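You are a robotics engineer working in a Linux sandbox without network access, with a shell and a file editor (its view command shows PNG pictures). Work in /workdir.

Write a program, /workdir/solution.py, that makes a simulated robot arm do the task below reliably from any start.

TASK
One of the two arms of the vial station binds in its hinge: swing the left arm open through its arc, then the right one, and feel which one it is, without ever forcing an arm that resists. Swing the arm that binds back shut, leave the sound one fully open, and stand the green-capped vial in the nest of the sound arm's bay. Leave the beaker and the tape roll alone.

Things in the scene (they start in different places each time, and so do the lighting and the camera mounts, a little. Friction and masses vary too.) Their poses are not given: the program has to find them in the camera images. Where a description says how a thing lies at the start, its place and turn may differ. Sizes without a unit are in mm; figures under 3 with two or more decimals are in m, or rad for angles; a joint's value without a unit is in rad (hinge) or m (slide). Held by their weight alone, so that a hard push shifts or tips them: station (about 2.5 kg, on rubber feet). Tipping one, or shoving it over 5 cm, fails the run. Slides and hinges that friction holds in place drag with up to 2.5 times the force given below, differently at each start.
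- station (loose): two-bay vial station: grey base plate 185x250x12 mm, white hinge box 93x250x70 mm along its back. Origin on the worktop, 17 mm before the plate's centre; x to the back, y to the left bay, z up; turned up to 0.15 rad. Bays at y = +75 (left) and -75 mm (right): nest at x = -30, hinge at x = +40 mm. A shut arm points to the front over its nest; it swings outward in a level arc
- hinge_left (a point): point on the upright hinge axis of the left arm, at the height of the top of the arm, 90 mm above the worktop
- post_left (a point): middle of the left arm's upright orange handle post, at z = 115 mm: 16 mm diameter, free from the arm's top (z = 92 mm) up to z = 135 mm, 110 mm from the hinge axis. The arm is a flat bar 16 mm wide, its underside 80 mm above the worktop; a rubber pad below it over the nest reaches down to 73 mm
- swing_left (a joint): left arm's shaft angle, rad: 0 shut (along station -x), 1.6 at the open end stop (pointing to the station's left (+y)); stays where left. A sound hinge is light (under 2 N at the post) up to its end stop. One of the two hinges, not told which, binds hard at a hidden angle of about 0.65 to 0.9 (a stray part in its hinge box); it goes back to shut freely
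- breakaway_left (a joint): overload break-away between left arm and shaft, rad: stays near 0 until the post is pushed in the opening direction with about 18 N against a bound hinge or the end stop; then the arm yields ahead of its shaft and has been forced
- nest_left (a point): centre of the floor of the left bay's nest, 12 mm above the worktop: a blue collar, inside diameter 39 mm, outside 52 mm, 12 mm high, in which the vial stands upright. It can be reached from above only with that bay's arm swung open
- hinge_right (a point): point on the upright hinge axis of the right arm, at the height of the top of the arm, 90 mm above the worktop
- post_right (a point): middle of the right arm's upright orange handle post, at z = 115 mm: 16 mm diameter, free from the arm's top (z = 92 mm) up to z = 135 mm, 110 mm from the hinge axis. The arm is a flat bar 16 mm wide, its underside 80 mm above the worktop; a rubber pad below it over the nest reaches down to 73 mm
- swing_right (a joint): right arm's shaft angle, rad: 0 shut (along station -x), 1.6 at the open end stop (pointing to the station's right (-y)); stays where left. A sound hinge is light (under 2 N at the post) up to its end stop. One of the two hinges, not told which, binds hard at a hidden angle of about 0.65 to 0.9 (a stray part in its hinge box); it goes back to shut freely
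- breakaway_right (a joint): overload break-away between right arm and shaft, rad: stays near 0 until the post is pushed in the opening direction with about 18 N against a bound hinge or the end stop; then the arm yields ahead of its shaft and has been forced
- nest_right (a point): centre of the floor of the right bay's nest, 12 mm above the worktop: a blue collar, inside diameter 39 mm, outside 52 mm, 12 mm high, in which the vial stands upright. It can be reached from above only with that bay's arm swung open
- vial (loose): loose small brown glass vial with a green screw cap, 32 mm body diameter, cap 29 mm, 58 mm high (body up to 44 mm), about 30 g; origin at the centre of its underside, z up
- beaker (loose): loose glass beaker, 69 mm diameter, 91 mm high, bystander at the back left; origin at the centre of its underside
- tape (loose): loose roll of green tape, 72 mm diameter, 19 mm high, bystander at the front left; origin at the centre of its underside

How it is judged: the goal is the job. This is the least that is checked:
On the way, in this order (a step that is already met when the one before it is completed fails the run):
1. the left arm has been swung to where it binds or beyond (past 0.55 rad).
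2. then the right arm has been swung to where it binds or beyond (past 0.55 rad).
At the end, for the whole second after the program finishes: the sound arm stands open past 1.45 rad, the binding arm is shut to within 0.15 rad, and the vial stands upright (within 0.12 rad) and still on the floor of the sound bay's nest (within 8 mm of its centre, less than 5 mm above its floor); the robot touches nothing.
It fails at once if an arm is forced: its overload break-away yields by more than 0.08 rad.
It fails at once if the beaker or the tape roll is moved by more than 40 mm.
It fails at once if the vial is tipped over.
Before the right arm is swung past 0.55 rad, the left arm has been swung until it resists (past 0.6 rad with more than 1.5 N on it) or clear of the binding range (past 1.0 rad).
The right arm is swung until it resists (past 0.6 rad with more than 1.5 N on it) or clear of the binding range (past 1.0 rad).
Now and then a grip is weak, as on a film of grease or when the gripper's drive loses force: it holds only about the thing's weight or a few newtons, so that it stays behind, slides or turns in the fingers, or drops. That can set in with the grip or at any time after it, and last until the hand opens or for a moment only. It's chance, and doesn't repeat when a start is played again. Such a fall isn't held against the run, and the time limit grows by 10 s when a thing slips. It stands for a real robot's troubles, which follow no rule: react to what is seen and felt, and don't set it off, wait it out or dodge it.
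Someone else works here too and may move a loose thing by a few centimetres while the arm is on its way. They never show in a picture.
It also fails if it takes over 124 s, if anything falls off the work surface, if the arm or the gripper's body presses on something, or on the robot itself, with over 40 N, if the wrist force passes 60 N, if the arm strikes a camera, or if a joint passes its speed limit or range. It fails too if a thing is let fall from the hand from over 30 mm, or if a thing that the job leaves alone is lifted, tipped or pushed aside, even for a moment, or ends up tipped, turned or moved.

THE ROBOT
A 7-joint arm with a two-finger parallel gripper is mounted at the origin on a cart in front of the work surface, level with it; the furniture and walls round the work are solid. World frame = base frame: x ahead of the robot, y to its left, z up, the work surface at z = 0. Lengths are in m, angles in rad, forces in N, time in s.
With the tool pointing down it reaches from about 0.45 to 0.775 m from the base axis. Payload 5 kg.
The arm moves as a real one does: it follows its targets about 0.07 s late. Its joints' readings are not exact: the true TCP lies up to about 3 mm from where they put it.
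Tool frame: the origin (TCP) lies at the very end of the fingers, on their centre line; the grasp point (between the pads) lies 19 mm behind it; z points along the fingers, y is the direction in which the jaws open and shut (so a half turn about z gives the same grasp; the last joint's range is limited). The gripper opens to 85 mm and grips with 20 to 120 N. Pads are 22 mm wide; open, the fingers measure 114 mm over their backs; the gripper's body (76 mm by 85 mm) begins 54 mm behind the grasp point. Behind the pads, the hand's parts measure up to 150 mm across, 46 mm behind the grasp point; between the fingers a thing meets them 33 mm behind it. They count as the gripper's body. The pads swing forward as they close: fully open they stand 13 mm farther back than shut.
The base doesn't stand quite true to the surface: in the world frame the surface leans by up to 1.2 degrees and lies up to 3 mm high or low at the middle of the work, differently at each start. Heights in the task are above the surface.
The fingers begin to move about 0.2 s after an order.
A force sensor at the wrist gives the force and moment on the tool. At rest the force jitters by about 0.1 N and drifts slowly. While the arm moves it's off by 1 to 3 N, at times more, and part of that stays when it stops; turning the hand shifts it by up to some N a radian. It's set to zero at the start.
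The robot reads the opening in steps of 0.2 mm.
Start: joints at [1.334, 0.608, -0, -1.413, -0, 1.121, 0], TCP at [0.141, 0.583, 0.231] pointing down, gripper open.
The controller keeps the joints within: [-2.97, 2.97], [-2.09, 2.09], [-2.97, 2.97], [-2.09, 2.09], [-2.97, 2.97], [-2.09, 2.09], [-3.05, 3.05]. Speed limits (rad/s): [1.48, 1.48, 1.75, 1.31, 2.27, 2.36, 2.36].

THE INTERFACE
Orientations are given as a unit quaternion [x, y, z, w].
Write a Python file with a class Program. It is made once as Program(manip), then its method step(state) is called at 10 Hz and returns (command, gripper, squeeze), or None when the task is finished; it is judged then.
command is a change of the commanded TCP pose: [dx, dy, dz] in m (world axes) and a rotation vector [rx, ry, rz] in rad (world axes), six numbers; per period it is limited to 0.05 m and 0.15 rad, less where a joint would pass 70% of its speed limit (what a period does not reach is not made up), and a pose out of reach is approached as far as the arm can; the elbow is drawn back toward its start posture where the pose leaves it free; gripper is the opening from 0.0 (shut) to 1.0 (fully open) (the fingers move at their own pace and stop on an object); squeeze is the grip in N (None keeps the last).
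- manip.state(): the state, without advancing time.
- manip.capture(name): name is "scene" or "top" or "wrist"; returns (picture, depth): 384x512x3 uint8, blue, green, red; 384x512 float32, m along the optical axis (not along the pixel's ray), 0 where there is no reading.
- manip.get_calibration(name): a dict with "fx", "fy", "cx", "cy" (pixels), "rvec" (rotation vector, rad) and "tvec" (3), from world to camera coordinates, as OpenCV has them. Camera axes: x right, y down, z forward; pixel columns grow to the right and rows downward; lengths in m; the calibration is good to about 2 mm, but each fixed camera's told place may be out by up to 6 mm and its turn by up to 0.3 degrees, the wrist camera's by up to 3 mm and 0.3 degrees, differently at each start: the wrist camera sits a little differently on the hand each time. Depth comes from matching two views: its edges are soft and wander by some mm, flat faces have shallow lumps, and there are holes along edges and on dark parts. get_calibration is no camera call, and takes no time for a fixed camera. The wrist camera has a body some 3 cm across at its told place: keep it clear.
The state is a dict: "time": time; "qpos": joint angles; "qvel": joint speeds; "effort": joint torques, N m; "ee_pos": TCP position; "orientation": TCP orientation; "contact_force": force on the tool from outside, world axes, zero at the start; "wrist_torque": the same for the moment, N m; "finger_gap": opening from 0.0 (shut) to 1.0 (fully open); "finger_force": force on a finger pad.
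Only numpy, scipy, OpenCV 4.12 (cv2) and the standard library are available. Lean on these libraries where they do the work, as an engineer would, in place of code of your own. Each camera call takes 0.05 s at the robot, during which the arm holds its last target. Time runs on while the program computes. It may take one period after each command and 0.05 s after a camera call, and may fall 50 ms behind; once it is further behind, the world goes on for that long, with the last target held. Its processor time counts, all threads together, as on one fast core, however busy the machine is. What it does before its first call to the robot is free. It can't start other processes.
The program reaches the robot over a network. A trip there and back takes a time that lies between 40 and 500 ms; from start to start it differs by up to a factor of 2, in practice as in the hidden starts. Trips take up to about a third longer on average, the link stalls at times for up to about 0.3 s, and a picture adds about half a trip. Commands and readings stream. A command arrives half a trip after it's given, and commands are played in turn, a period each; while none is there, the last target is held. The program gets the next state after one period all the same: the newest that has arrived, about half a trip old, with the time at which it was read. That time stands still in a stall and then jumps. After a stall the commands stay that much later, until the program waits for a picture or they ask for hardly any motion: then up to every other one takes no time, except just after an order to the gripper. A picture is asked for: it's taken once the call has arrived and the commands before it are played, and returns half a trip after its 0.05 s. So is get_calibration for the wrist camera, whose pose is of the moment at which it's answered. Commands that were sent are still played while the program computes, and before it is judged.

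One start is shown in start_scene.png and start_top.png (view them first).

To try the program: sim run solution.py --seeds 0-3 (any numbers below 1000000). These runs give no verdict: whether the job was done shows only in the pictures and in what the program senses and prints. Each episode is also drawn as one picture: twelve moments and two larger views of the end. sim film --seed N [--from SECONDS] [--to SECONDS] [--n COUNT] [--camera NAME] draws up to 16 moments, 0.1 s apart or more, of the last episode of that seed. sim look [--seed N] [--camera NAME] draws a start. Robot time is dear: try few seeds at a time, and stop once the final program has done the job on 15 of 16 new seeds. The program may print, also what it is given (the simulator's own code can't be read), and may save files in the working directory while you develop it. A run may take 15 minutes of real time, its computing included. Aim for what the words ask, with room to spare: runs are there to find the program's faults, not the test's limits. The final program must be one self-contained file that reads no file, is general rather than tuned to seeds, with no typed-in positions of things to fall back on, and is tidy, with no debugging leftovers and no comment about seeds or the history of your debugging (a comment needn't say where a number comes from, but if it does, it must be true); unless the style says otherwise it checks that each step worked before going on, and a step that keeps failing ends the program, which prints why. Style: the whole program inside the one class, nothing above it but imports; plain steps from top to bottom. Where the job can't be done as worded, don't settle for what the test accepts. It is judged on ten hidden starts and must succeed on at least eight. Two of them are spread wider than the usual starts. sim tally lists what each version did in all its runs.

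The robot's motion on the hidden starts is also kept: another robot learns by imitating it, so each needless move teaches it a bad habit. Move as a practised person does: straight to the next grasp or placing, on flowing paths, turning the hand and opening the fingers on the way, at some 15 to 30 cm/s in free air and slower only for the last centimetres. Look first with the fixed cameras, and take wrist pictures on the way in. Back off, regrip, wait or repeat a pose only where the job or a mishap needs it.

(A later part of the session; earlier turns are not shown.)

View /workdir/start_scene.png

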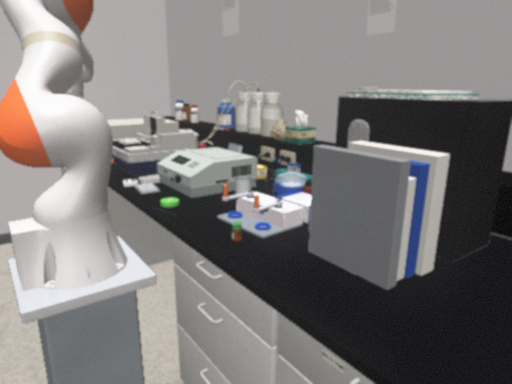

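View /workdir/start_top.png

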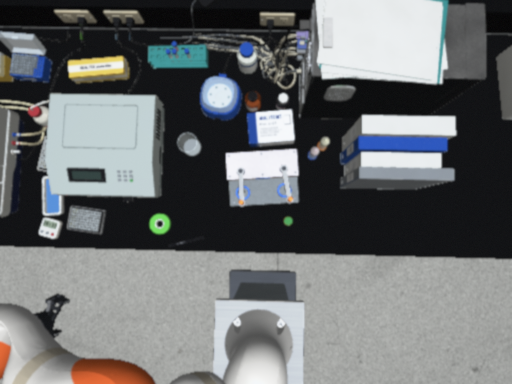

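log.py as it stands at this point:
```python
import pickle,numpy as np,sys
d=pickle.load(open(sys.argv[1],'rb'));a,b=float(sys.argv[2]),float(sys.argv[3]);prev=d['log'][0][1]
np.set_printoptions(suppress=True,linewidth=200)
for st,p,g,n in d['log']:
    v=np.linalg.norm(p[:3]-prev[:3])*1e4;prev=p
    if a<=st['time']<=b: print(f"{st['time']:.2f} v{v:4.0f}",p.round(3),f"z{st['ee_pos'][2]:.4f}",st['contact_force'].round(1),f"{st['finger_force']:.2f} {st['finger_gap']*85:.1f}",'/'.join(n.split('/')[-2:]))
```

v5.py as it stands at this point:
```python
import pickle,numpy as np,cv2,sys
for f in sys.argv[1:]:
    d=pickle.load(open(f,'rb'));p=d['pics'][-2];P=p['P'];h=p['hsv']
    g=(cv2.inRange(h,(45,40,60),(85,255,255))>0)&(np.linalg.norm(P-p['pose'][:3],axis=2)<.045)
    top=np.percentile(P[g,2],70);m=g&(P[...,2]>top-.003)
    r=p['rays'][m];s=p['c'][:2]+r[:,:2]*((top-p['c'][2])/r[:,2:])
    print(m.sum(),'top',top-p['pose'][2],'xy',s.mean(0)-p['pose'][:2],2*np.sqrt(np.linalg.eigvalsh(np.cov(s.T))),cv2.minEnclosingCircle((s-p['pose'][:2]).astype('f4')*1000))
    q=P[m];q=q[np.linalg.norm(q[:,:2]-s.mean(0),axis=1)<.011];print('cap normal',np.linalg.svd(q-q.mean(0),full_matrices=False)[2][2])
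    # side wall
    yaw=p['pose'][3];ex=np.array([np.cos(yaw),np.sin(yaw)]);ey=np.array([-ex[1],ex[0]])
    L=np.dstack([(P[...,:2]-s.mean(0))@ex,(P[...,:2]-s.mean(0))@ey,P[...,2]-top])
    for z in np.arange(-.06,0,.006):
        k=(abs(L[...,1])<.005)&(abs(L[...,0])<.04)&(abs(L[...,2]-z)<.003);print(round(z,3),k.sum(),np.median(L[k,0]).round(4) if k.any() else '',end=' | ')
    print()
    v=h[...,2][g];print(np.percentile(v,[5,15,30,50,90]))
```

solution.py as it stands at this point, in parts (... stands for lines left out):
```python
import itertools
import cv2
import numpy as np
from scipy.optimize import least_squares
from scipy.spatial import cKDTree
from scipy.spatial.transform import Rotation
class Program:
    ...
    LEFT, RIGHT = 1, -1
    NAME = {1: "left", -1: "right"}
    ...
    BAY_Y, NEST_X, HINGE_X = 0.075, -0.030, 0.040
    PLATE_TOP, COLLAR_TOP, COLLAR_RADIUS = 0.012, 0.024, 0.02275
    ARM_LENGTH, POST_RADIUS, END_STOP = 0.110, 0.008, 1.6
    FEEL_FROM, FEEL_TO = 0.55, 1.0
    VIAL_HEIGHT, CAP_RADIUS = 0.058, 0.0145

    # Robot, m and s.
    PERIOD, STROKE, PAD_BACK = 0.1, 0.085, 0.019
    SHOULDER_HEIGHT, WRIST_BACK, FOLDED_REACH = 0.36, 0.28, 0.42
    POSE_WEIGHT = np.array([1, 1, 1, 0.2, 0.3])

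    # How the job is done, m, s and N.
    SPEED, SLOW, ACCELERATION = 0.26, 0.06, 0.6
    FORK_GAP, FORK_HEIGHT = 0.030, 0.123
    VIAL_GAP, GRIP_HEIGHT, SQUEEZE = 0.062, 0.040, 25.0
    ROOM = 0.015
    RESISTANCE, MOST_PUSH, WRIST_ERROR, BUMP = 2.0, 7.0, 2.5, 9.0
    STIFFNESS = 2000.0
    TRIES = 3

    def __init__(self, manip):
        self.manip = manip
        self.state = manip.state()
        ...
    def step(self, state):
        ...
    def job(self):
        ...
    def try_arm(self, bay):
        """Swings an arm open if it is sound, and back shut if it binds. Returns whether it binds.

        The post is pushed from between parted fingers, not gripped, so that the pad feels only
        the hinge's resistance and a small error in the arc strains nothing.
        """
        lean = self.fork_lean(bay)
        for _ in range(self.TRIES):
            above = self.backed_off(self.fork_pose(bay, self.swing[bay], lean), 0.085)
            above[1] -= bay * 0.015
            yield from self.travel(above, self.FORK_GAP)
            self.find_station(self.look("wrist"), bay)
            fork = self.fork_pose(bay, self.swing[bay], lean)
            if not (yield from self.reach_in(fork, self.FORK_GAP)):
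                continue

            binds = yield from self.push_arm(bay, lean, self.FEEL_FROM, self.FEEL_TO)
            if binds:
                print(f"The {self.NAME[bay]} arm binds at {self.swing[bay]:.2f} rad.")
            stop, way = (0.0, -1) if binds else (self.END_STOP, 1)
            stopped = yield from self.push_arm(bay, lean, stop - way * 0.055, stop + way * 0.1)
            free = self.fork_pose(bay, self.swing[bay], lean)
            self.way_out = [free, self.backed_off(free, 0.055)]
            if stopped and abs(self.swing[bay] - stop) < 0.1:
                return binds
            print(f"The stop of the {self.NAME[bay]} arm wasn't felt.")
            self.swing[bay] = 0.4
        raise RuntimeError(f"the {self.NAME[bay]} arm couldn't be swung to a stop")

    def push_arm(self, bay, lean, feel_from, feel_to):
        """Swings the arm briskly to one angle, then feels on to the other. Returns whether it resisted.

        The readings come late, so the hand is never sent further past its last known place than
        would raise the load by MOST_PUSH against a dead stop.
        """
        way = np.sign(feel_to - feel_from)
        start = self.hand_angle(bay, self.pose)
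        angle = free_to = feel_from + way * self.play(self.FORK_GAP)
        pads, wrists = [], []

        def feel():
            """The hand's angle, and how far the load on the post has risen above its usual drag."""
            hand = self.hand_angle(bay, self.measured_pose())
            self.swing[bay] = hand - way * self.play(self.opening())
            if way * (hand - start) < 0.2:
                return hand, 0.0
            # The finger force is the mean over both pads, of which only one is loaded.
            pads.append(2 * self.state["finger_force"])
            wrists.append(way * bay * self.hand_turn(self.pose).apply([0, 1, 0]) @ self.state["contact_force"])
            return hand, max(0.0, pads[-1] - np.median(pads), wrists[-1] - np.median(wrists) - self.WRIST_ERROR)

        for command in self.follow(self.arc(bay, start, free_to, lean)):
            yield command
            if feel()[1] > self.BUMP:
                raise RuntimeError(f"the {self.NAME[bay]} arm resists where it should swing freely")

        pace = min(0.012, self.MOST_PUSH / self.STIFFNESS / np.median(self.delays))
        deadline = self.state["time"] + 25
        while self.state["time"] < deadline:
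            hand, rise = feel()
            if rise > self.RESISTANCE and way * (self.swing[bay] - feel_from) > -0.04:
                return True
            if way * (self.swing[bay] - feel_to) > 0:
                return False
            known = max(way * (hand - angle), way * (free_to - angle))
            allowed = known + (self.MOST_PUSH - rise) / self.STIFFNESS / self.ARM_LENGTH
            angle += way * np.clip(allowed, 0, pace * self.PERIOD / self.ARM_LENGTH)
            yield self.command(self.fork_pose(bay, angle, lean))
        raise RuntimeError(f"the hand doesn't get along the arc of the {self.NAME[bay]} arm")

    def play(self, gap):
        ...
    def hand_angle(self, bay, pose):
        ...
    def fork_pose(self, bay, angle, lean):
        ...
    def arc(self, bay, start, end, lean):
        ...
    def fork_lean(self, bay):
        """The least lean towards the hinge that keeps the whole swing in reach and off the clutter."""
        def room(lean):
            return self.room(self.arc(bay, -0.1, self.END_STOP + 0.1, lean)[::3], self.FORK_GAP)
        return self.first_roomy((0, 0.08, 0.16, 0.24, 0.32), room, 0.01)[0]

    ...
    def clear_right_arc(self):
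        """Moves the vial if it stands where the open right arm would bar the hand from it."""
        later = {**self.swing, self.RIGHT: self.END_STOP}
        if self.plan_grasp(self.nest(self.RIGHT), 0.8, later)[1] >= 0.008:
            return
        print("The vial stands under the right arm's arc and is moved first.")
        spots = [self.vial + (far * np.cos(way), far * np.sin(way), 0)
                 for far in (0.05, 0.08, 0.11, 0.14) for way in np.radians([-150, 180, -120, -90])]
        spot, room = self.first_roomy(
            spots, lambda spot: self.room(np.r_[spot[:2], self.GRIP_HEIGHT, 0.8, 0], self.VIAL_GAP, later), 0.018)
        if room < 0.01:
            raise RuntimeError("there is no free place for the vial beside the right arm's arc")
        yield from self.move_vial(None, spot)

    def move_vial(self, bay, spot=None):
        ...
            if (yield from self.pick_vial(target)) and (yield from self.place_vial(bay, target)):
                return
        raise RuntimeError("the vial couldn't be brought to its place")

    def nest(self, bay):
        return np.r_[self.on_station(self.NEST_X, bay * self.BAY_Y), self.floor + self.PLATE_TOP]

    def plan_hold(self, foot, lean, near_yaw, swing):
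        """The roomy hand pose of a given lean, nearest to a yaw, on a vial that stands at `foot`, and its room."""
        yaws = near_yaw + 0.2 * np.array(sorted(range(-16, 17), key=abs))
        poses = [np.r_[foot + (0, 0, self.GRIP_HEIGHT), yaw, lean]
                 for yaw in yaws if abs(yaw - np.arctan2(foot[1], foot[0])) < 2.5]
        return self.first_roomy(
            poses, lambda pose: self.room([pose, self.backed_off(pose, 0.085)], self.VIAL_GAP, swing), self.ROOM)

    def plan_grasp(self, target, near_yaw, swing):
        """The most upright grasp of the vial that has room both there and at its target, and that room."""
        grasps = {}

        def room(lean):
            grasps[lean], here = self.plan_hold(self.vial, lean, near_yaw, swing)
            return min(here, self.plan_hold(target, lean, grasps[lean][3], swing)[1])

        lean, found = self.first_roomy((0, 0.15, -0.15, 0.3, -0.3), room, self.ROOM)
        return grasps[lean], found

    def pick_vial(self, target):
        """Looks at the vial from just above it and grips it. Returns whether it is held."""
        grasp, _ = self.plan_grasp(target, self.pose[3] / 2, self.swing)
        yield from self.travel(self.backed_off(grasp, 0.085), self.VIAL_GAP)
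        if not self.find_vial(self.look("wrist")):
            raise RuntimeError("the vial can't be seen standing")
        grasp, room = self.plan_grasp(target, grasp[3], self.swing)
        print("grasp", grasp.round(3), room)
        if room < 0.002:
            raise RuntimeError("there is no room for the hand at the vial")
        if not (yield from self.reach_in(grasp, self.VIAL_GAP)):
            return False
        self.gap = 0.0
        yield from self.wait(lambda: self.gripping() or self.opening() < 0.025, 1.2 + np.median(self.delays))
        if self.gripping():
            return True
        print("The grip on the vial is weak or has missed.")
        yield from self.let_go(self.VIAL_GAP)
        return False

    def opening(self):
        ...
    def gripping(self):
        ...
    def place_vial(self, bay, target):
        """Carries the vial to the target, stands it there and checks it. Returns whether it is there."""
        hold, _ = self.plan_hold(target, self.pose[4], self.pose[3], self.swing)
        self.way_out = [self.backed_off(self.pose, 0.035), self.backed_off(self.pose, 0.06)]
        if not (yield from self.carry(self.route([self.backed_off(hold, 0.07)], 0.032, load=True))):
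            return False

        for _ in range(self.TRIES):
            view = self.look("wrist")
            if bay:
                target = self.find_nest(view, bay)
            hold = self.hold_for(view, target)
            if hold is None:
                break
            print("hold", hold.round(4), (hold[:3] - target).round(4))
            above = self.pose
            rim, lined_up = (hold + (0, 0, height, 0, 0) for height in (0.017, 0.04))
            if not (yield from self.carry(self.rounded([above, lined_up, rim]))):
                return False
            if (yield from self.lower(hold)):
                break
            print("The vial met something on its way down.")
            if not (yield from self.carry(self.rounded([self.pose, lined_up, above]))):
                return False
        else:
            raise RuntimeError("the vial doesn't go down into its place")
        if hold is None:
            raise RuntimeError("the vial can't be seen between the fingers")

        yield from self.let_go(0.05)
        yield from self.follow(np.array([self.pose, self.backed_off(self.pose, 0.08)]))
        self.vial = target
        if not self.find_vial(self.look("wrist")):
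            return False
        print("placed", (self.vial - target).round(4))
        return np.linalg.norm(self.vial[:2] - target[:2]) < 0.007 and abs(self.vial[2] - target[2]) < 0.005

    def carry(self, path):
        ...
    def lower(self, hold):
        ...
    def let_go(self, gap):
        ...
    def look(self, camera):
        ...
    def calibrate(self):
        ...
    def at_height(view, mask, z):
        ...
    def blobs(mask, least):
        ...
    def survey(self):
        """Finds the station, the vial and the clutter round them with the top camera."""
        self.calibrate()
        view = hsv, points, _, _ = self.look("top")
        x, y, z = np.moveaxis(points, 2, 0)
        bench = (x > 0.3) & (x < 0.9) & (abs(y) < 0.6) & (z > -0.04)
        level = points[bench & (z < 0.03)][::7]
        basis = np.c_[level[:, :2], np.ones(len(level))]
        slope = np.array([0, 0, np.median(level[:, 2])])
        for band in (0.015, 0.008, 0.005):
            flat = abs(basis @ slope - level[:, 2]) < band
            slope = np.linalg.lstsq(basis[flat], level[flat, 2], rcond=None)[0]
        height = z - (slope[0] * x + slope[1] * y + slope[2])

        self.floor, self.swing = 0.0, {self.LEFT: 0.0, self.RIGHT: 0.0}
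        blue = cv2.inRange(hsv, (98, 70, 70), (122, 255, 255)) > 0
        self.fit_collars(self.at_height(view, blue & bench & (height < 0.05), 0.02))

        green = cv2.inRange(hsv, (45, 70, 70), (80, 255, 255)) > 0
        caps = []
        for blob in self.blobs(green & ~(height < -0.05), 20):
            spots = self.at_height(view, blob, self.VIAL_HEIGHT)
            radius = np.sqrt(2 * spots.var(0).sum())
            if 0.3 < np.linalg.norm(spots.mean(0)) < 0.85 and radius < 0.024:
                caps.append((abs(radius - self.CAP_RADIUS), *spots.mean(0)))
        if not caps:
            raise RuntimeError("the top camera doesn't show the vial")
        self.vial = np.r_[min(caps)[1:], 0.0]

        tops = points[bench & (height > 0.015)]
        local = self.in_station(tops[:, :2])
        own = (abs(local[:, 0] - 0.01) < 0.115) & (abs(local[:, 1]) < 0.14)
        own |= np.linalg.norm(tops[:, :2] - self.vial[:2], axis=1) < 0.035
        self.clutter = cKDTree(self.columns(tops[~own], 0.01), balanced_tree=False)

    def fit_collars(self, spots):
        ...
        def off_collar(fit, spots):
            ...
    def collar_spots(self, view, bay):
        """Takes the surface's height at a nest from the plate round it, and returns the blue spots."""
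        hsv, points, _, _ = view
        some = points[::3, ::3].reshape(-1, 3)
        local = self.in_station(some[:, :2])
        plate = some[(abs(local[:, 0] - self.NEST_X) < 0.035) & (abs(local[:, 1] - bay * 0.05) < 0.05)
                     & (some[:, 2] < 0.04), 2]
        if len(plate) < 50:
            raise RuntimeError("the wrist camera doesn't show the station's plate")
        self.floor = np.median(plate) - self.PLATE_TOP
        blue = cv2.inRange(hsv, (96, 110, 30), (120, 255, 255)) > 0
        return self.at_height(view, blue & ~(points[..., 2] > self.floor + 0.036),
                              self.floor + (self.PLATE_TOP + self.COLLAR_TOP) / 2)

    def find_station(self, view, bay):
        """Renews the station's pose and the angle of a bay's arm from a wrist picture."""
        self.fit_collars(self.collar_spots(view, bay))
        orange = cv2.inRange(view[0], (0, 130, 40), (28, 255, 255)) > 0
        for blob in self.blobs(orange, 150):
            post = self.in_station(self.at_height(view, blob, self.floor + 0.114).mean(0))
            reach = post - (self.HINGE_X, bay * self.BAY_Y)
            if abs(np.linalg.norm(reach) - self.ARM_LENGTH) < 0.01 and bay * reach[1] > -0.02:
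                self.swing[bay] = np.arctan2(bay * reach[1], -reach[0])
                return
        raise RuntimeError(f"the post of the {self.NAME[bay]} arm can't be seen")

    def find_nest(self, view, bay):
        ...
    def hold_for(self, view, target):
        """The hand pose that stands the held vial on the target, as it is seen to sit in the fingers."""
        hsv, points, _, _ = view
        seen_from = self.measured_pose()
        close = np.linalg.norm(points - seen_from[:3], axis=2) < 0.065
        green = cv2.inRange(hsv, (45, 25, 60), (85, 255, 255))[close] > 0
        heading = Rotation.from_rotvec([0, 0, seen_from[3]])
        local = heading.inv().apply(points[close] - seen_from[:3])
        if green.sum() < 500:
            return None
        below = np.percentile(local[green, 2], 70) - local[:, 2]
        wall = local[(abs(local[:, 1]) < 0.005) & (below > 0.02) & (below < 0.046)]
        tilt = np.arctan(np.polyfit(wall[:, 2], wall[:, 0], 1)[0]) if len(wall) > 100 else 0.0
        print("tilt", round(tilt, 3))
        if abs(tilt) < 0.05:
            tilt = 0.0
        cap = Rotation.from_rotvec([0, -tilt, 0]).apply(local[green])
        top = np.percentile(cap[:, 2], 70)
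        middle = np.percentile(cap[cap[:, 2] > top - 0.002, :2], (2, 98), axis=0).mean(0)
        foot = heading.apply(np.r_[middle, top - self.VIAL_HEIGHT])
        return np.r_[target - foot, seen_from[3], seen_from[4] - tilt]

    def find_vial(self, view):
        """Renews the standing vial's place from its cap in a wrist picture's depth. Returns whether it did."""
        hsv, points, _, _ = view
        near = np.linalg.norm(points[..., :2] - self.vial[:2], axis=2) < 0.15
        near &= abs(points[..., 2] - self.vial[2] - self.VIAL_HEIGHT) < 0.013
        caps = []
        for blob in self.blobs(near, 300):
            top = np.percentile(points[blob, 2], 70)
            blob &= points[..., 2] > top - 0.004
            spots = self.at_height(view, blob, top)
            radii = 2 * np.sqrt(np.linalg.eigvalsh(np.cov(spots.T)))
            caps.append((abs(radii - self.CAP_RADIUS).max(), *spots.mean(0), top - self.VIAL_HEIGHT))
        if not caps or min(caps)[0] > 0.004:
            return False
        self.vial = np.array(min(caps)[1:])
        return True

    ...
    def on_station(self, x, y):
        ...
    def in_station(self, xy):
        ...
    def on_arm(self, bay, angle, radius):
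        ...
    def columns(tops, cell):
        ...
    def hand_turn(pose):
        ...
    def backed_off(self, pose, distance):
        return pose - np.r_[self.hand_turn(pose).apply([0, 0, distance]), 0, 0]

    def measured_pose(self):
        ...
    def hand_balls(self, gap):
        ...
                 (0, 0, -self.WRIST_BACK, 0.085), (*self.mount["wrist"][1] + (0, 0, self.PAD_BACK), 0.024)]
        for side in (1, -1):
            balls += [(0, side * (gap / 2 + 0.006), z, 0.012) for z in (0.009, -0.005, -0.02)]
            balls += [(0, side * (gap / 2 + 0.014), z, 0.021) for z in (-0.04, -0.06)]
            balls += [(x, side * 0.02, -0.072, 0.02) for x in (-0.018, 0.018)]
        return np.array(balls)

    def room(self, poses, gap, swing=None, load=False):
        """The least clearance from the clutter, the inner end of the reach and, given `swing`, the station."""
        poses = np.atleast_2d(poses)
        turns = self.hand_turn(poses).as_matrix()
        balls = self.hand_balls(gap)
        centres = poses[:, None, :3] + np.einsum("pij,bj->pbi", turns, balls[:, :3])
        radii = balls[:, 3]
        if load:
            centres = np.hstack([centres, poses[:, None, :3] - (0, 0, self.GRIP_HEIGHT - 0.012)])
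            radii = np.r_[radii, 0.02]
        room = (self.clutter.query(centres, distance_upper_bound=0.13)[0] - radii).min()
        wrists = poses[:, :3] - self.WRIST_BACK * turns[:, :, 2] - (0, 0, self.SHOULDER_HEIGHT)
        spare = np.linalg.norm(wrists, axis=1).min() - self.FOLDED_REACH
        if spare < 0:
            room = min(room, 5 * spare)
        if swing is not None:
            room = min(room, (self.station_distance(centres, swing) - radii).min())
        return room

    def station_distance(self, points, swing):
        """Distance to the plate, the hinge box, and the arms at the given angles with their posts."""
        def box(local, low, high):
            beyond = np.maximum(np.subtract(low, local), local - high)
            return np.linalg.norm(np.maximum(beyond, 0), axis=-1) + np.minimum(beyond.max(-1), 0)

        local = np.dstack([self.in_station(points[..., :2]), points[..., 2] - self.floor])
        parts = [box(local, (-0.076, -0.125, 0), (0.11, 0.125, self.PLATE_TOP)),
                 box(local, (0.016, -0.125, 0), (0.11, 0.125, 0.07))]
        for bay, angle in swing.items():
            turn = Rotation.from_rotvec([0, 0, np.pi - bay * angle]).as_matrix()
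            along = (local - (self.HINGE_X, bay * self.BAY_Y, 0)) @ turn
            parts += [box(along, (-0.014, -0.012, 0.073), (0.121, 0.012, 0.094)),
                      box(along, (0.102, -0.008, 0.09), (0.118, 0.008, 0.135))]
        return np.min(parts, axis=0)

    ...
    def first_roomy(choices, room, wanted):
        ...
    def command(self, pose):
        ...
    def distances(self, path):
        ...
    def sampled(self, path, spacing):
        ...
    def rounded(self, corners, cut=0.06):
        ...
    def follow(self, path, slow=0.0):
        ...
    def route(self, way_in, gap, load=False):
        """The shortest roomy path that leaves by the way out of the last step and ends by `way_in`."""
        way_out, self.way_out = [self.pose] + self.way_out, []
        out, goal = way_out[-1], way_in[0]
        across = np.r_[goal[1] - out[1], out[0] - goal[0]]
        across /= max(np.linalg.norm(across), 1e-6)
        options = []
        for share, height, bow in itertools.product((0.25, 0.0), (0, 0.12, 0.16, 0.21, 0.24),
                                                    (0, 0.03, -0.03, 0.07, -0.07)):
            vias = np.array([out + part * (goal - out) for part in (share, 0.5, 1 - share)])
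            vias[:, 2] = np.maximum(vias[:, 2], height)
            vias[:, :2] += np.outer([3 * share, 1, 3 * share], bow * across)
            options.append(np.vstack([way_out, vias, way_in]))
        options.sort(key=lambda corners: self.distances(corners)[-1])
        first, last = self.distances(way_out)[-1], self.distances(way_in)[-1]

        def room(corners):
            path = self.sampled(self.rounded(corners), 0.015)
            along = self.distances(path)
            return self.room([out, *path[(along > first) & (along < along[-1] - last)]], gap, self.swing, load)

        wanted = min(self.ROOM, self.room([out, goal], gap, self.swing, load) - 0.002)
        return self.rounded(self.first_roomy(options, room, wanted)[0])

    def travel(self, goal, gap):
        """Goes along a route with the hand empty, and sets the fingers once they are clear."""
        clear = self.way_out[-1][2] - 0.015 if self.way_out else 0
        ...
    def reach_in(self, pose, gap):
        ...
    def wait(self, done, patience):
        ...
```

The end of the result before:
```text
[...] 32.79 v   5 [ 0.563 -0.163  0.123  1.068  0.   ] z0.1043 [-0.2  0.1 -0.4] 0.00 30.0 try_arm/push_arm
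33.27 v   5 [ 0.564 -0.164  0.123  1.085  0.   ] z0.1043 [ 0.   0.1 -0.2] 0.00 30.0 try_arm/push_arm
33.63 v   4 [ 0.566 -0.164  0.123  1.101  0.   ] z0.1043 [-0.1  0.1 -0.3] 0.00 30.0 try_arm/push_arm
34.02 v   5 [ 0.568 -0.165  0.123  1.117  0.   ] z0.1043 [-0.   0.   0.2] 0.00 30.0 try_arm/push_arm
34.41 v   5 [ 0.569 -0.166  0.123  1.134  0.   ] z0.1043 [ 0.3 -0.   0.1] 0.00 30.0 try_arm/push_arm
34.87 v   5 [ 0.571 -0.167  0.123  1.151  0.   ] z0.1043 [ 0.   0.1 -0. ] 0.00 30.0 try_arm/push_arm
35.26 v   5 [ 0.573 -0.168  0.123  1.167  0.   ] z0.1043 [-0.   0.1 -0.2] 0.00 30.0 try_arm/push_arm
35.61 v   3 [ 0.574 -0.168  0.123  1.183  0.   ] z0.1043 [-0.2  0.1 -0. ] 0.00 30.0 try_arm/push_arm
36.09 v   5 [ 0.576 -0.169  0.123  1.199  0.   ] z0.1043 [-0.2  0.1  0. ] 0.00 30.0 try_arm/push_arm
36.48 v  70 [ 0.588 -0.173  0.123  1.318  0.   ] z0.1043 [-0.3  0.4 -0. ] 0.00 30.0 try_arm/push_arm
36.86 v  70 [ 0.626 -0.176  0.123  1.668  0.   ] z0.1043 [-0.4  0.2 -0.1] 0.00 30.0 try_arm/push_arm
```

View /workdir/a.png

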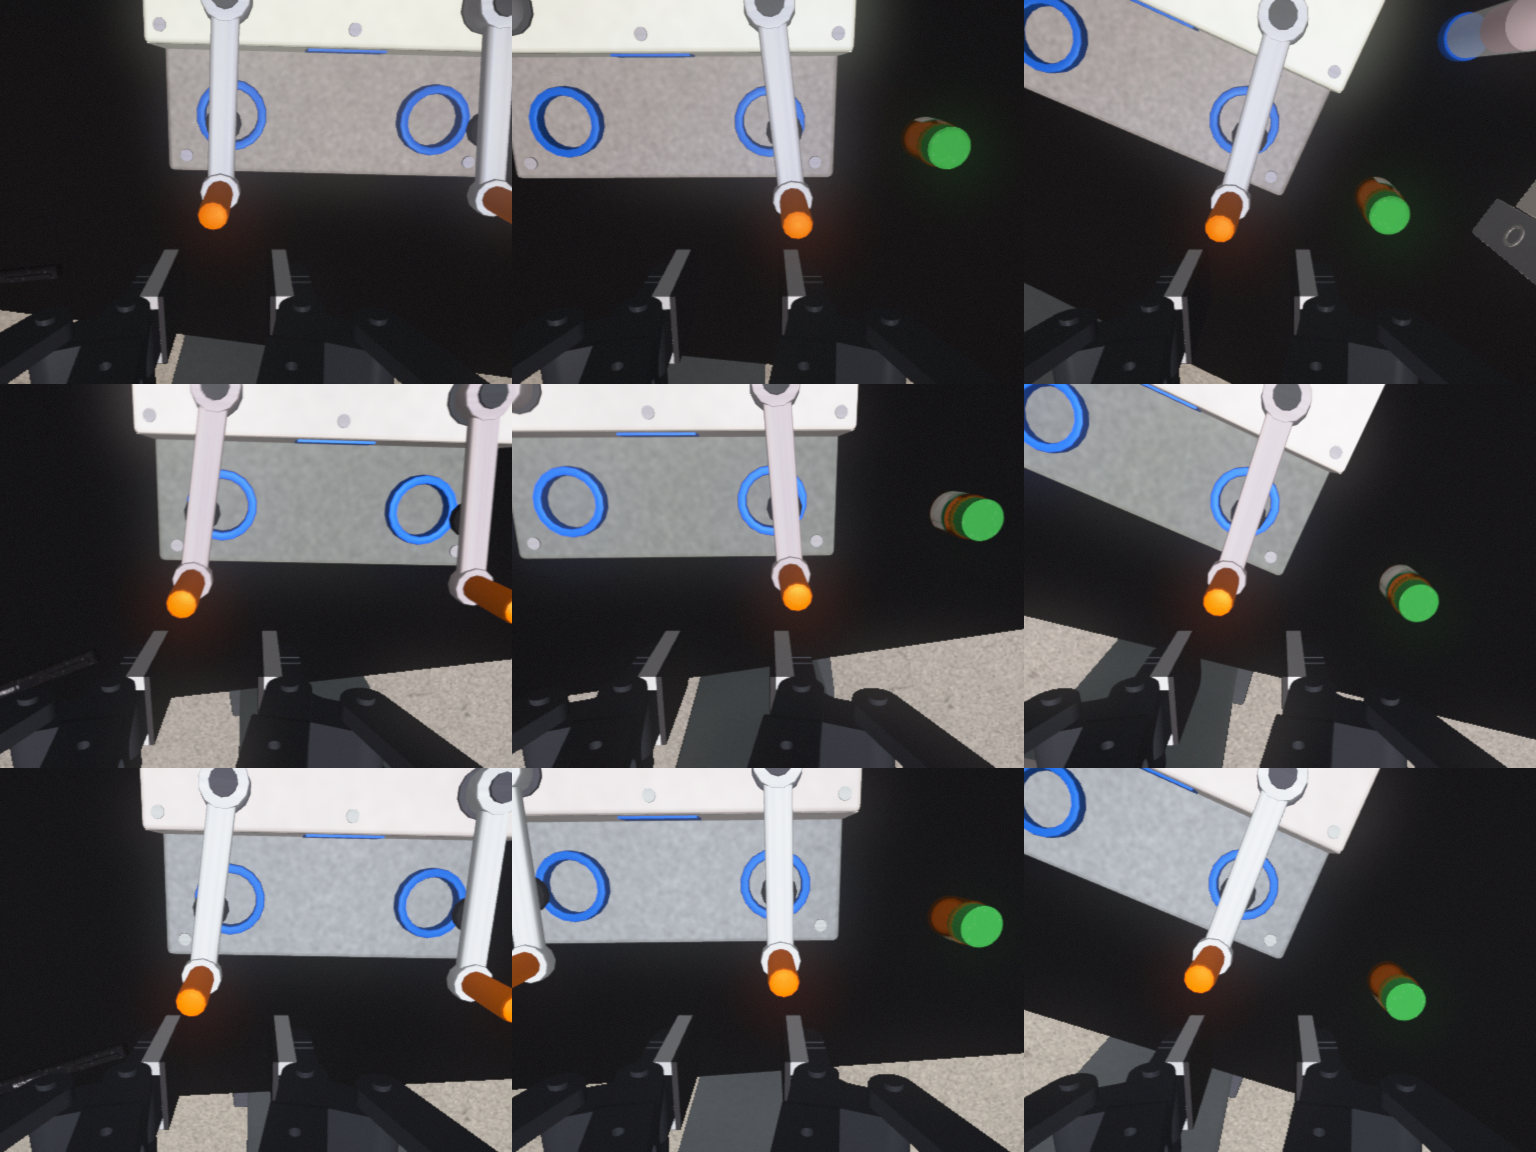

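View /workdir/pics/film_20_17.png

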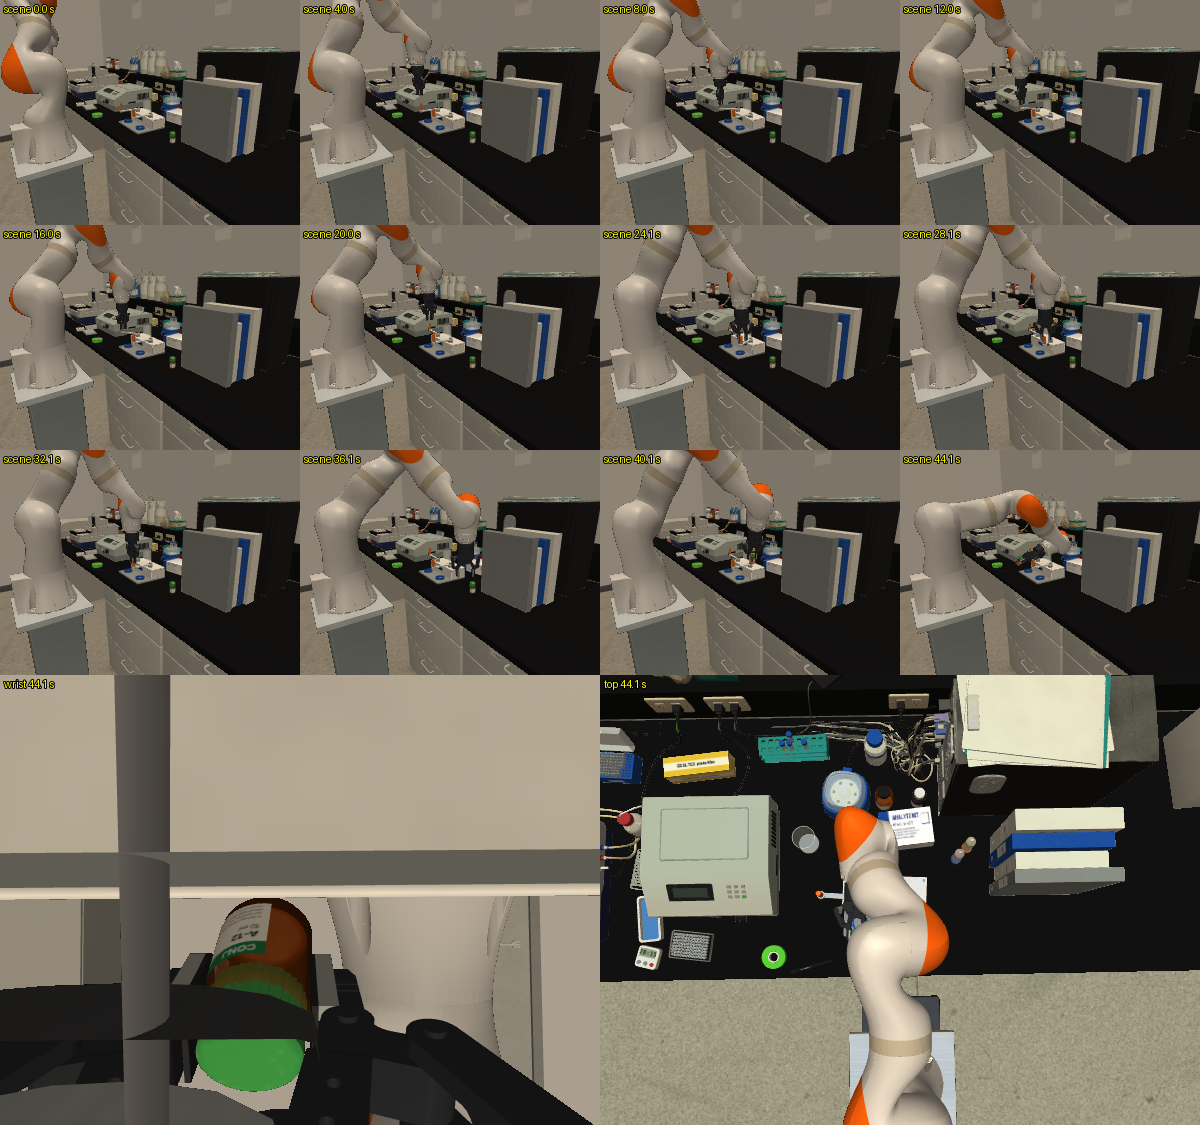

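```bash
cd /workdir; cat > pk2.py <<'E'
import pickle,numpy as np,sys
for f in sys.argv[1:]:
    d=pickle.load(open(f,'rb'));L=d['log']
    p=np.array([2*l[0]['finger_force']*(l[2]==.03 or 29<l[0]['finger_gap']*85<30.2) for l in L]);out=[]
    p[p>40]=0
    for i in range(len(p)):
        if p[i]>3 and p[i]==p[max(0,i-8):i+9].max() and p[i]>p[i-1] and 'place' not in L[i][3]: out.append(f"{L[i][0]['time']:.1f}s:{p[i]:.1f}")
    print(f,'drag',np.percentile(p[p>.2],[25,60]).round(1),' '.join(out))
E
python3 pk2.py data/r16[4-9]*.pkl; python3 log.py data/r16942231.pkl 52.5 56; cat > v5.py <<'E'
import pickle,numpy as np,cv2,sys
from scipy.spatial.transform import Rotation
for f in sys.argv[1:]:
    d=pickle.load(open(f,'rb'));p=d['pics'][-2];P=p['P'];h=p['hsv']
    g=(cv2.inRange(h,(45,25,60),(85,255,255))>0)&(np.linalg.norm(P-p['pose'][:3],axis=2)<.05)
    if g.sum()<500: continue
    L=Rotation.from_rotvec([0,0,-p['pose'][3]]).apply(P[g]-p['pose'][:3])
    q=L[L[:,2]>np.percentile(L[:,2],70)-.006];mid=np.percentile(q[:,:2],(2,98),axis=0).mean(0)
    q=q[np.linalg.norm(q[:,:2]-mid,axis=1)<.0105]
    print(f,mid.round(4),len(q),np.linalg.lstsq(np.c_[q[:,:2],np.ones(len(q))],q[:,2],rcond=None)[0].round(4),p['pose'][4])
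E
python3 v5.py data/r16[4-9]*.pkl
```

```text
data/r16499589.pkl drag [0.9 1.1] 9.6s:7.3 12.6s:8.8 26.9s:7.9
data/r16513184.pkl drag [0.8 1.2] 19.0s:7.1 29.9s:7.3 33.6s:10.4
data/r16769415.pkl drag [0.8 1. ] 15.9s:7.8 24.7s:7.2 27.4s:10.6
data/r16772407.pkl drag [0.9 1. ] 18.2s:6.2 27.9s:6.4 30.4s:10.0
data/r16782820.pkl drag [0.9 0.9] 19.6s:7.8 29.8s:6.9 33.1s:9.9
data/r16797590.pkl drag [0.6 0.9] 9.2s:6.4 11.3s:7.8 41.5s:6.2
data/r16899044.pkl drag [0.7 1.3] 17.5s:8.6 27.7s:6.4 30.6s:11.3
data/r16942231.pkl drag [0.6 1.1] 20.2s:7.4 53.2s:7.0 55.2s:10.2
data/r16959100.pkl drag [0.7 0.7] 19.7s:6.4 63.6s:4.9
52.53 v   5 [ 0.453 -0.149  0.125  0.72   0.   ] z0.1058 [-2.2  0.4 -0.2] 0.84 30.0 try_arm/push_arm
52.63 v   4 [ 0.453 -0.149  0.125  0.724  0.   ] z0.1058 [-2.2  0.8 -0.2] 1.13 30.0 try_arm/push_arm
52.73 v   1 [ 0.453 -0.149  0.125  0.725  0.   ] z0.1057 [-2.5  1.7 -0.1] 1.48 30.0 try_arm/push_arm
52.83 v  13 [ 0.452 -0.148  0.125  0.713  0.   ] z0.1057 [-2.7  2.1 -0.2] 1.88 30.0 try_arm/push_arm
52.93 v  38 [ 0.45  -0.145  0.125  0.678  0.   ] z0.1057 [-3.3  3.1  0.4] 2.31 30.0 try_arm/push_arm
53.00 v  64 [ 0.446 -0.14   0.125  0.619  0.   ] z0.1057 [-3.6  3.7  0.6] 2.61 30.0 try_arm/push_arm
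53.05 v  90 [ 0.441 -0.133  0.125  0.537  0.   ] z0.1057 [-4.   3.7  0.7] 2.84 30.0 try_arm/push_arm
53.24 v 114 [ 0.436 -0.122  0.125  0.434  0.   ] z0.1057 [-4.8  5.   1.1] 3.50 30.0 try_arm/push_arm
53.33 v 118 [ 0.431 -0.111  0.125  0.326  0.   ] z0.1057 [-3.4  2.8  0.4] 2.36 30.0 try_arm/push_arm
53.45 v 118 [ 0.428 -0.1    0.125  0.219  0.   ] z0.1057 [-0.2 -0.5 -0.1] 0.21 30.0 try_arm/push_arm
53.54 v 118 [ 0.426 -0.088  0.125  0.111  0.   ] z0.1058 [ 0.4 -0.9  0.5] 0.00 30.0 try_arm/push_arm
53.64 v 114 [ 0.425 -0.077  0.125  0.008  0.   ] z0.1058 [ 0.8 -0.3  0.6] 0.00 30.0 try_arm/push_arm
53.74 v  90 [ 0.426 -0.068  0.125 -0.074  0.   ] z0.1058 [ 2.4 -1.3  0.7] 0.66 30.0 try_arm/push_arm
53.83 v  64 [ 0.426 -0.062  0.125 -0.132  0.   ] z0.1059 [ 1.8 -2.2 -0.1] 0.65 30.0 try_arm/push_arm
53.92 v  38 [ 0.427 -0.058  0.125 -0.167  0.   ] z0.1059 [ 0.3 -0.4  0.9] 0.65 30.0 try_arm/push_arm
54.02 v  13 [ 0.427 -0.057  0.125 -0.179  0.   ] z0.1059 [ 0.8 -1.2  1. ] 0.65 30.0 try_arm/push_arm
54.15 v   5 [ 0.427 -0.056  0.125 -0.184  0.   ] z0.1059 [ 1.  -1.7  0.4] 0.65 30.0 try_arm/push_arm
54.18 v   5 [ 0.427 -0.056  0.125 -0.188  0.   ] z0.1059 [ 0.7 -0.6  0.5] 0.63 30.0 try_arm/push_arm
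54.27 v   5 [ 0.427 -0.055  0.125 -0.193  0.   ] z0.1059 [ 0.8 -1.7  0.1] 0.62 30.0 try_arm/push_arm
54.44 v   5 [ 0.427 -0.055  0.125 -0.197  0.   ] z0.1059 [ 0.9 -1.9  0.3] 0.56 30.0 try_arm/push_arm
54.51 v   5 [ 0.428 -0.054  0.125 -0.202  0.   ] z0.1059 [ 0.7 -1.2  0.3] 0.54 30.0 try_arm/push_arm
54.62 v   5 [ 0.428 -0.054  0.125 -0.207  0.   ] z0.1058 [ 1.2 -1.6  0.6] 0.52 30.0 try_arm/push_arm
54.71 v   5 [ 0.428 -0.053  0.125 -0.211  0.   ] z0.1059 [ 1.3 -2.9  0.7] 1.03 30.0 try_arm/push_arm
54.79 v  13 [ 0.428 -0.054  0.125 -0.199  0.   ] z0.1059 [ 1.1 -6.   0.8] 2.49 30.0 pick_vial/travel
54.88 v  37 [ 0.427 -0.058  0.125 -0.165  0.   ] z0.1059 [ 0.9 -9.2  0.7] 4.10 30.0 pick_vial/travel
55.04 v  60 [ 0.426 -0.061  0.13  -0.136  0.   ] z0.1059 [ -0.9 -10.1   1.6] 4.69 30.0 pick_vial/travel
55.12 v 133 [ 0.426 -0.063  0.143 -0.123  0.   ] z0.1059 [ -1.3 -10.6   2.3] 4.87 30.0 pick_vial/travel
55.23 v 168 [ 0.426 -0.063  0.16  -0.122  0.   ] z0.1059 [ -1.8 -10.9   2.7] 5.08 30.0 pick_vial/travel
55.34 v 119 [ 0.429 -0.067  0.171 -0.121  0.   ] z0.1058 [-1.8 -7.9  2.9] 3.75 30.0 pick_vial/travel
55.34 v  95 [ 0.434 -0.074  0.174 -0.12   0.   ] z0.1058 [-1.8 -7.9  2.9] 3.75 30.0 pick_vial/travel
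55.34 v 140 [ 0.442 -0.085  0.171 -0.119  0.   ] z0.1058 [-1.8 -7.9  2.9] 3.75 30.0 pick_vial/travel
55.62 v 194 [ 0.451 -0.101  0.164 -0.117  0.   ] z0.1118 [-0.1 -1.6 -2.1] 0.00 30.0 pick_vial/travel
55.73 v 240 [ 0.458 -0.123  0.156 -0.115  0.   ] z0.1232 [ 0.5 -1.4  2.6] 0.00 30.0 pick_vial/travel
55.84 v 246 [ 0.458 -0.145  0.147 -0.112  0.   ] z0.1339 [ 0.1 -0.3 -0.1] 0.00 30.0 pick_vial/travel
55.89 v 237 [ 0.453 -0.167  0.139 -0.11   0.   ] z0.1411 [ 0.1 -0.4  2. ] 0.00 30.0 pick_vial/travel
55.97 v 189 [ 0.446 -0.183  0.133 -0.108  0.   ] z0.1497 [-0.5  0.2  2.8] 0.00 30.0 pick_vial/travel
data/r16499589.pkl [ 0.0003 -0.0006] 3156 [ 0.0075 -0.0057  0.0185] 0.15
data/r16513184.pkl [-0.0001 -0.0004] 3752 [-0.0346 -0.0218  0.0188] 0.0
data/r16769415.pkl [-0.0006 -0.0007] 3601 [0.0094 0.0082 0.0179] 0.0
data/r16772407.pkl [0.0001 0.0009] 3682 [-0.0266  0.0114  0.018 ] 0.0
data/r16782820.pkl [-0.0002 -0.0014] 3603 [ 0.0077 -0.0081  0.0182] 0.0
data/r16797590.pkl [-0.0012 -0.0018] 3599 [ 0.0167 -0.005   0.0189] 0.0
data/r16899044.pkl [0.0004 0.0001] 3617 [ 0.0088 -0.0063  0.0184] 0.0
data/r16942231.pkl [0.0006 0.002 ] 3459 [ 0.0085 -0.0012  0.0146] 0.0
```

```bash
cd /workdir; cat > ed.py <<'E'
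s=open('solution.py').read()
def rep(a,b):
    global s
    assert s.count(a)==1,(s.count(a),a); s=s.replace(a,b)
def between(a,b,new):
    global s
    i=s.index(a);j=s.index(b,i);s=s[:i]+new+s[j:]
between('            binds = yield from self.push_arm','    def push_arm','''            binds = yield from self.push_arm(bay, lean, self.FEEL_FROM, self.FEEL_TO)
            stop, way = (0.0, -1) if binds else (self.END_STOP, 1)
            if binds:
                print(f"The {self.NAME[bay]} arm binds at {self.swing[bay]:.2f} rad.")
            stopped = binds is not None and (yield from self.push_arm(bay, lean, stop - way * 0.07, stop + way * 0.12))
            free = self.fork_pose(bay, self.swing[bay], lean)
            self.way_out = [free, self.backed_off(free, 0.055)]
            if stopped:
                return binds
            print(f"The {self.NAME[bay]} arm wasn't felt to reach its stop.")
            self.swing[bay] = 0.4  # From above this part of the arc the camera sees all of it.
        raise RuntimeError(f"the {self.NAME[bay]} arm couldn't be swung to a stop")

''')
rep('''then feels on to the other. Returns whether it resisted.

        The readings''','''then feels on to the other.

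        Returns whether it resisted, or None if the post isn't felt between the fingers.
        The readings''')
rep('''        angle = free_to = feel_from + way * self.play(self.FORK_GAP)
''','''        angle = free_to = way * max(way * feel_from + self.play(self.FORK_GAP), way * start)
''')
rep("if way * (hand - start) < 0.2:","if way * (hand - start) < 0.2 and way * (hand - free_to) < -0.04:")
rep('''                return False
            known''','''                return False
            if len(pads) > 30 and max(pads) < 0.1:
                return None
            known''')
between('    def plan_hold(','    def pick_vial','''    def plan_hold(self, foot, lean, near_yaw, swing):
        """The best hand pose of a given lean on a vial that stands at `foot`, as (cost, room, pose).

        The cost weighs a want of room against the turn away from `near_yaw`.
        """
        yaws = near_yaw + 0.2 * np.arange(-14, 15)
        poses = np.array([[*foot + (0, 0, self.GRIP_HEIGHT), yaw, lean]
                          for yaw in yaws if abs(yaw - np.arctan2(foot[1], foot[0])) < 2.5])
        rooms = np.minimum(*(self.rooms(self.backed_off(poses, back), self.VIAL_GAP, swing) for back in (0, 0.085)))
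        costs = (np.maximum(self.ROOM - rooms, 0) / 0.005) ** 2 + abs(poses[:, 3] - near_yaw)
        best = costs.argmin()
        return costs[best], rooms[best], poses[best]

    def plan_grasp(self, target, near_yaw, swing):
        """The grasp of the vial that does best both there and at its target, and its room."""
        best = np.inf, None, None
        for lean in (0, 0.15, -0.15, 0.3, -0.3):
            if 5 * abs(lean) < best[0]:
                cost, room, grasp = self.plan_hold(self.vial, lean, near_yaw, swing)
                end_cost, end_room, _ = self.plan_hold(target, lean, grasp[3], swing)
                if cost + end_cost + 5 * abs(lean) < best[0]:
                    best = cost + end_cost + 5 * abs(lean), grasp, min(room, end_room)
        return best[1:]

''')
rep("hold, _ = self.plan_hold(target, self.pose[4], self.pose[3], self.swing)","hold = self.plan_hold(target, self.pose[4], self.pose[3], self.swing)[2]")
rep("return pose - np.r_[self.hand_turn(pose).apply([0, 0, distance]), 0, 0]","""moved = np.array(pose)
        moved[..., :3] -= self.hand_turn(pose).apply([0, 0, distance])
        return moved""")
between('    def room(self, poses','    def station_distance','''    def rooms(self, poses, gap, swing=None, load=False):
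        """Each pose's clearance from the clutter, the inner end of the reach and, given `swing`, the station."""
        poses = np.atleast_2d(poses)
        turns = self.hand_turn(poses).as_matrix()
        balls = self.hand_balls(gap)
        centres = poses[:, None, :3] + np.einsum("pij,bj->pbi", turns, balls[:, :3])
        radii = balls[:, 3]
        if load:
            centres = np.hstack([centres, poses[:, None, :3] - (0, 0, self.GRIP_HEIGHT - 0.012)])
            radii = np.r_[radii, 0.02]
        distances = self.clutter.query(centres - self.top_error, distance_upper_bound=0.11)[0]
        if swing is not None:
            distances = np.minimum(distances, self.station_distance(centres, swing))
        wrists = poses[:, :3] - self.WRIST_BACK * turns[:, :, 2] - (0, 0, self.SHOULDER_HEIGHT)
        reach = self.ROOM + 3 * (np.linalg.norm(wrists, axis=1) - self.FOLDED_REACH)
        return np.minimum((distances - radii).min(1), reach)

''')
rep("self.room(self.arc(bay, -0.1, self.END_STOP + 0.1, lean)[::3], self.FORK_GAP)","self.rooms(self.arc(bay, -0.1, self.END_STOP + 0.1, lean)[::3], self.FORK_GAP).min()")
rep("room, 0.01)[0]","room, 0.012)[0]")
rep("self.room(np.r_[spot[:2], self.GRIP_HEIGHT, 0.8, 0], self.VIAL_GAP, later), 0.018)","self.rooms([*spot[:2], self.GRIP_HEIGHT, 0.8, 0], self.VIAL_GAP, later)[0], 0.018)")
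rep("""            return self.room([out, *path[(along > first) & (along < along[-1] - last)]], gap, self.swing, load)""",
"""            between = path[(along > first) & (along < along[-1] - last)]
            return self.rooms([out, *between], gap, self.swing, load).min()""")
rep("self.room([out, goal], gap, self.swing, load) - 0.002","self.rooms([out, goal], gap, self.swing, load).min() - 0.002")
rep("0.36, 0.28, 0.42","0.36, 0.28, 0.422")
rep("""        orange = cv2.inRange(view[0], (0, 130, 40), (28, 255, 255)) > 0
        for blob in self.blobs(orange, 150):""","""        hsv, points, _, _ = view
        orange = cv2.inRange(hsv, (0, 130, 40), (28, 255, 255)) > 0
        for blob in self.blobs(orange, 150):
            if np.mean(points[blob, 2] > self.floor + 0.1) < 0.3:
                continue""")
rep("""        self.fit_collars(self.collar_spots(view, bay))
""","""        self.fit_collars(self.collar_spots(view, bay))
        error = np.r_[np.clip(self.origin - self.origin_from_top, -0.012, 0.012), 0]
        self.vial, self.top_error = self.vial + error - self.top_error, error
""")
rep("""(height < 0.05), 0.02))
""","""(height < 0.05), 0.02))
        self.origin_from_top, self.top_error = self.origin, np.zeros(3)
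""")
between('        green = cv2.inRange(hsv, (45, 25','    def find_vial','''        green = cv2.inRange(hsv, (45, 25, 60), (85, 255, 255)) > 0
        heading = Rotation.from_rotvec([0, 0, seen_from[3]])
        if np.sum(green & close) < 500:
            raise RuntimeError("the vial can't be seen between the fingers")
        cap = heading.inv().apply(points[green & close] - seen_from[:3])
        tilt = 0.0
        for _ in range(2):
            upright = Rotation.from_rotvec([0, -tilt, 0]).apply(cap)
            top = np.percentile(upright[:, 2], 70)
            face = upright[upright[:, 2] > top - 0.005]
            middle = np.percentile(face[:, :2], (2, 98), axis=0).mean(0)
            inner = face[np.linalg.norm(face[:, :2] - middle, axis=1) < 0.0105]
            slope = np.polyfit(inner[:, 0], inner[:, 2], 1)[0]
            print("tilt", round(-slope, 3))
            if tilt or abs(slope) < 0.1:
                break
            tilt = -np.arctan(slope)
        foot = heading.apply(np.r_[middle, top - self.VIAL_HEIGHT - self.SET_DOWN_GAP])
        return np.r_[target - foot, seen_from[3], seen_from[4] - tilt]

''')
rep("< 0.065\n","< 0.055\n")
rep("""            if hold is None:
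                break
""","""            if self.rooms(hold, 0.032, self.swing)[0] < 0:
                raise RuntimeError("the vial sits too askew in the fingers to be stood in its place")
""")
rep("""        if hold is None:
            raise RuntimeError("the vial can't be seen between the fingers")
""","")
rep("""            view = self.look("wrist")
            if bay:""","""            view = self.look("wrist")
            if self.opening() < 0.025:
                print("The vial has slipped from the fingers.")
                return False
            if bay:""")
rep("    ROOM = 0.015\n","    ROOM, SET_DOWN_GAP = 0.015, 0.002\n")
open('solution.py','w').write(s)
E
python3 ed.py; cat solution.py dbg.txt > t.py; sim run t.py --seeds 13-17
```

```text
seed 13: ran (37.41 s, 0.21 s of it while the program computed)
  peaks (forces smoothed over 0.04 s; joint_speed as a share of its limit): {'wrist_N': 7.94, 'joint_speed': 0.47}; upsets: ['vial was moved 32 mm at 10.9 s']
  printed:
    slow step 1.05 at 0.0
    The left arm binds at 0.73 rad.
    grasp [ 0.453 -0.179  0.04   0.817  0.   ] 0.01836664559020289
    nest 2455 [0.003  0.0027] 0.0018089386072815059
    tilt -0.016
    hold [ 0.4907 -0.0432  0.0559  0.2179 -0.    ] [0.0011 0.0027 0.0412]
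    placed [0.0017 0.0002 0.0007]
    Done: the left arm binds and is shut, the vial is in the right nest.
    end 35.6 /workdir/data/r17245182.pkl station [0.523 0.024] -0.084 {1: np.float64(0.006932027062053696), -1: np.float64(1.6280696326639026)} vial [ 0.491 -0.046  0.016]
seed 14: ran (46.26 s, 0.18 s of it while the program computed)
  peaks (forces smoothed over 0.04 s; joint_speed as a share of its limit): {'wrist_N': 7.84, 'joint_speed': 0.52}
  printed:
    slow step 1.39 at 0.0
    The right arm binds at 0.76 rad.
    slow step 0.16 at 33.9
    grasp [ 0.547 -0.196  0.04   0.003 -0.15 ] 0.01910106029857562
    slow step 0.17 at 35.4
    nest 2024 [-0.0011  0.0032] 0.0016368567445131342
    tilt -0.0
    hold [ 0.5279  0.0794  0.0512  0.0028 -0.1499] [-0.0009  0.001   0.0412]
    placed [-0.0006  0.0007  0.0024]
    Done: the right arm binds and is shut, the vial is in the left nest.
    end 44.1 /workdir/data/r17251283.pkl station [0.568 0.004] 0.109 {1: np.float64(1.5693735902138717), -1: np.float64(-0.011510635613890804)} vial [0.528 0.079 0.012]
seed 15: ran (47.84 s, 0.16 s of it while the program computed)
  peaks (forces smoothed over 0.04 s; joint_speed as a share of its limit): {'wrist_N': 10.69, 'joint_speed': 0.53}
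  printed:
    slow step 0.83 at 0.0
    The right arm binds at 0.79 rad.
    grasp [ 0.438 -0.206  0.037 -0.102  0.   ] 0.018999999999999996
    nest 2224 [0.0006 0.0039] 0.0017762952591501863
    tilt -0.007
    hold [ 4.889e-01  8.510e-02  5.520e-02 -1.022e-01  1.000e-04] [-0.0007 -0.0018  0.0422]
    placed [ 0.001  -0.0009  0.0027]
    Done: the right arm binds and is shut, the vial is in the left nest.
    end 45.8 /workdir/data/r17271392.pkl station [0.507 0.004] -0.151 {1: np.float64(1.5685421257698735), -1: np.float64(0.03474480832546578)} vial [0.491 0.086 0.016]
seed 16: ran (43.53 s, 0.21 s of it while the program computed)
  peaks (forces smoothed over 0.04 s; joint_speed as a share of its limit): {'wrist_N': 10.93, 'joint_speed': 0.5}; upsets: ['vial was moved 20 mm at 21.2 s']
  printed:
    slow step 0.77 at 0.0
    The right arm binds at 0.78 rad.
    grasp [ 0.538 -0.179  0.045 -0.081  0.   ] 0.018999999999999996
    slow step 0.15 at 32.7
    slow step 0.19 at 35.1
    nest 2153 [-0.0003  0.0019] 0.0017656274312781162
    tilt -0.009
    hold [ 0.5373  0.1564  0.057  -0.0812  0.    ] [-0.0007 -0.0001  0.0416]
    placed [0.0001 0.0013 0.0015]
    Done: the right arm binds and is shut, the vial is in the left nest.
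    end 41.5 /workdir/data/r17261947.pkl station [0.563 0.078] -0.064 {1: np.float64(1.5822129671030976), -1: np.float64(-0.012989600249744757)} vial [0.538 0.158 0.017]
seed 17: ran (44.71 s)
  peaks (forces smoothed over 0.04 s; joint_speed as a share of its limit): {'wrist_N': 12.14, 'joint_speed': 0.53}
  printed:
    slow step 0.23 at 0.0
    The right arm binds at 0.76 rad.
    slow step 0.15 at 31.1
    grasp [ 0.516 -0.274  0.038 -1.067 -0.3  ] 0.01684734549996679
    slow step 0.2 at 33.3
    slow step 0.22 at 35.7
    nest 2038 [-0.001   0.0017] 0.0016552491218683463
    tilt 0.024
    hold [ 0.4897  0.1217  0.057  -0.4667 -0.3   ] [0.0003 0.0002 0.0416]
    placed [-0.0024 -0.      0.0033]
    Done: the right arm binds and is shut, the vial is in the left nest.
    end 42.7 /workdir/data/r17364203.pkl station [0.516 0.043] -0.058 {1: np.float64(1.5462548570802341), -1: np.float64(0.01462827557872233)} vial [0.487 0.122 0.019]
seed 13 drawn, picture: /workdir/pics/film_25_13.png
seed 14 drawn, picture: /workdir/pics/film_25_14.png
seed 15 drawn, picture: /workdir/pics/film_25_15.png
seed 16 drawn, picture: /workdir/pics/film_25_16.png
seed 17 drawn, picture: /workdir/pics/film_25_17.png
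5 run
```

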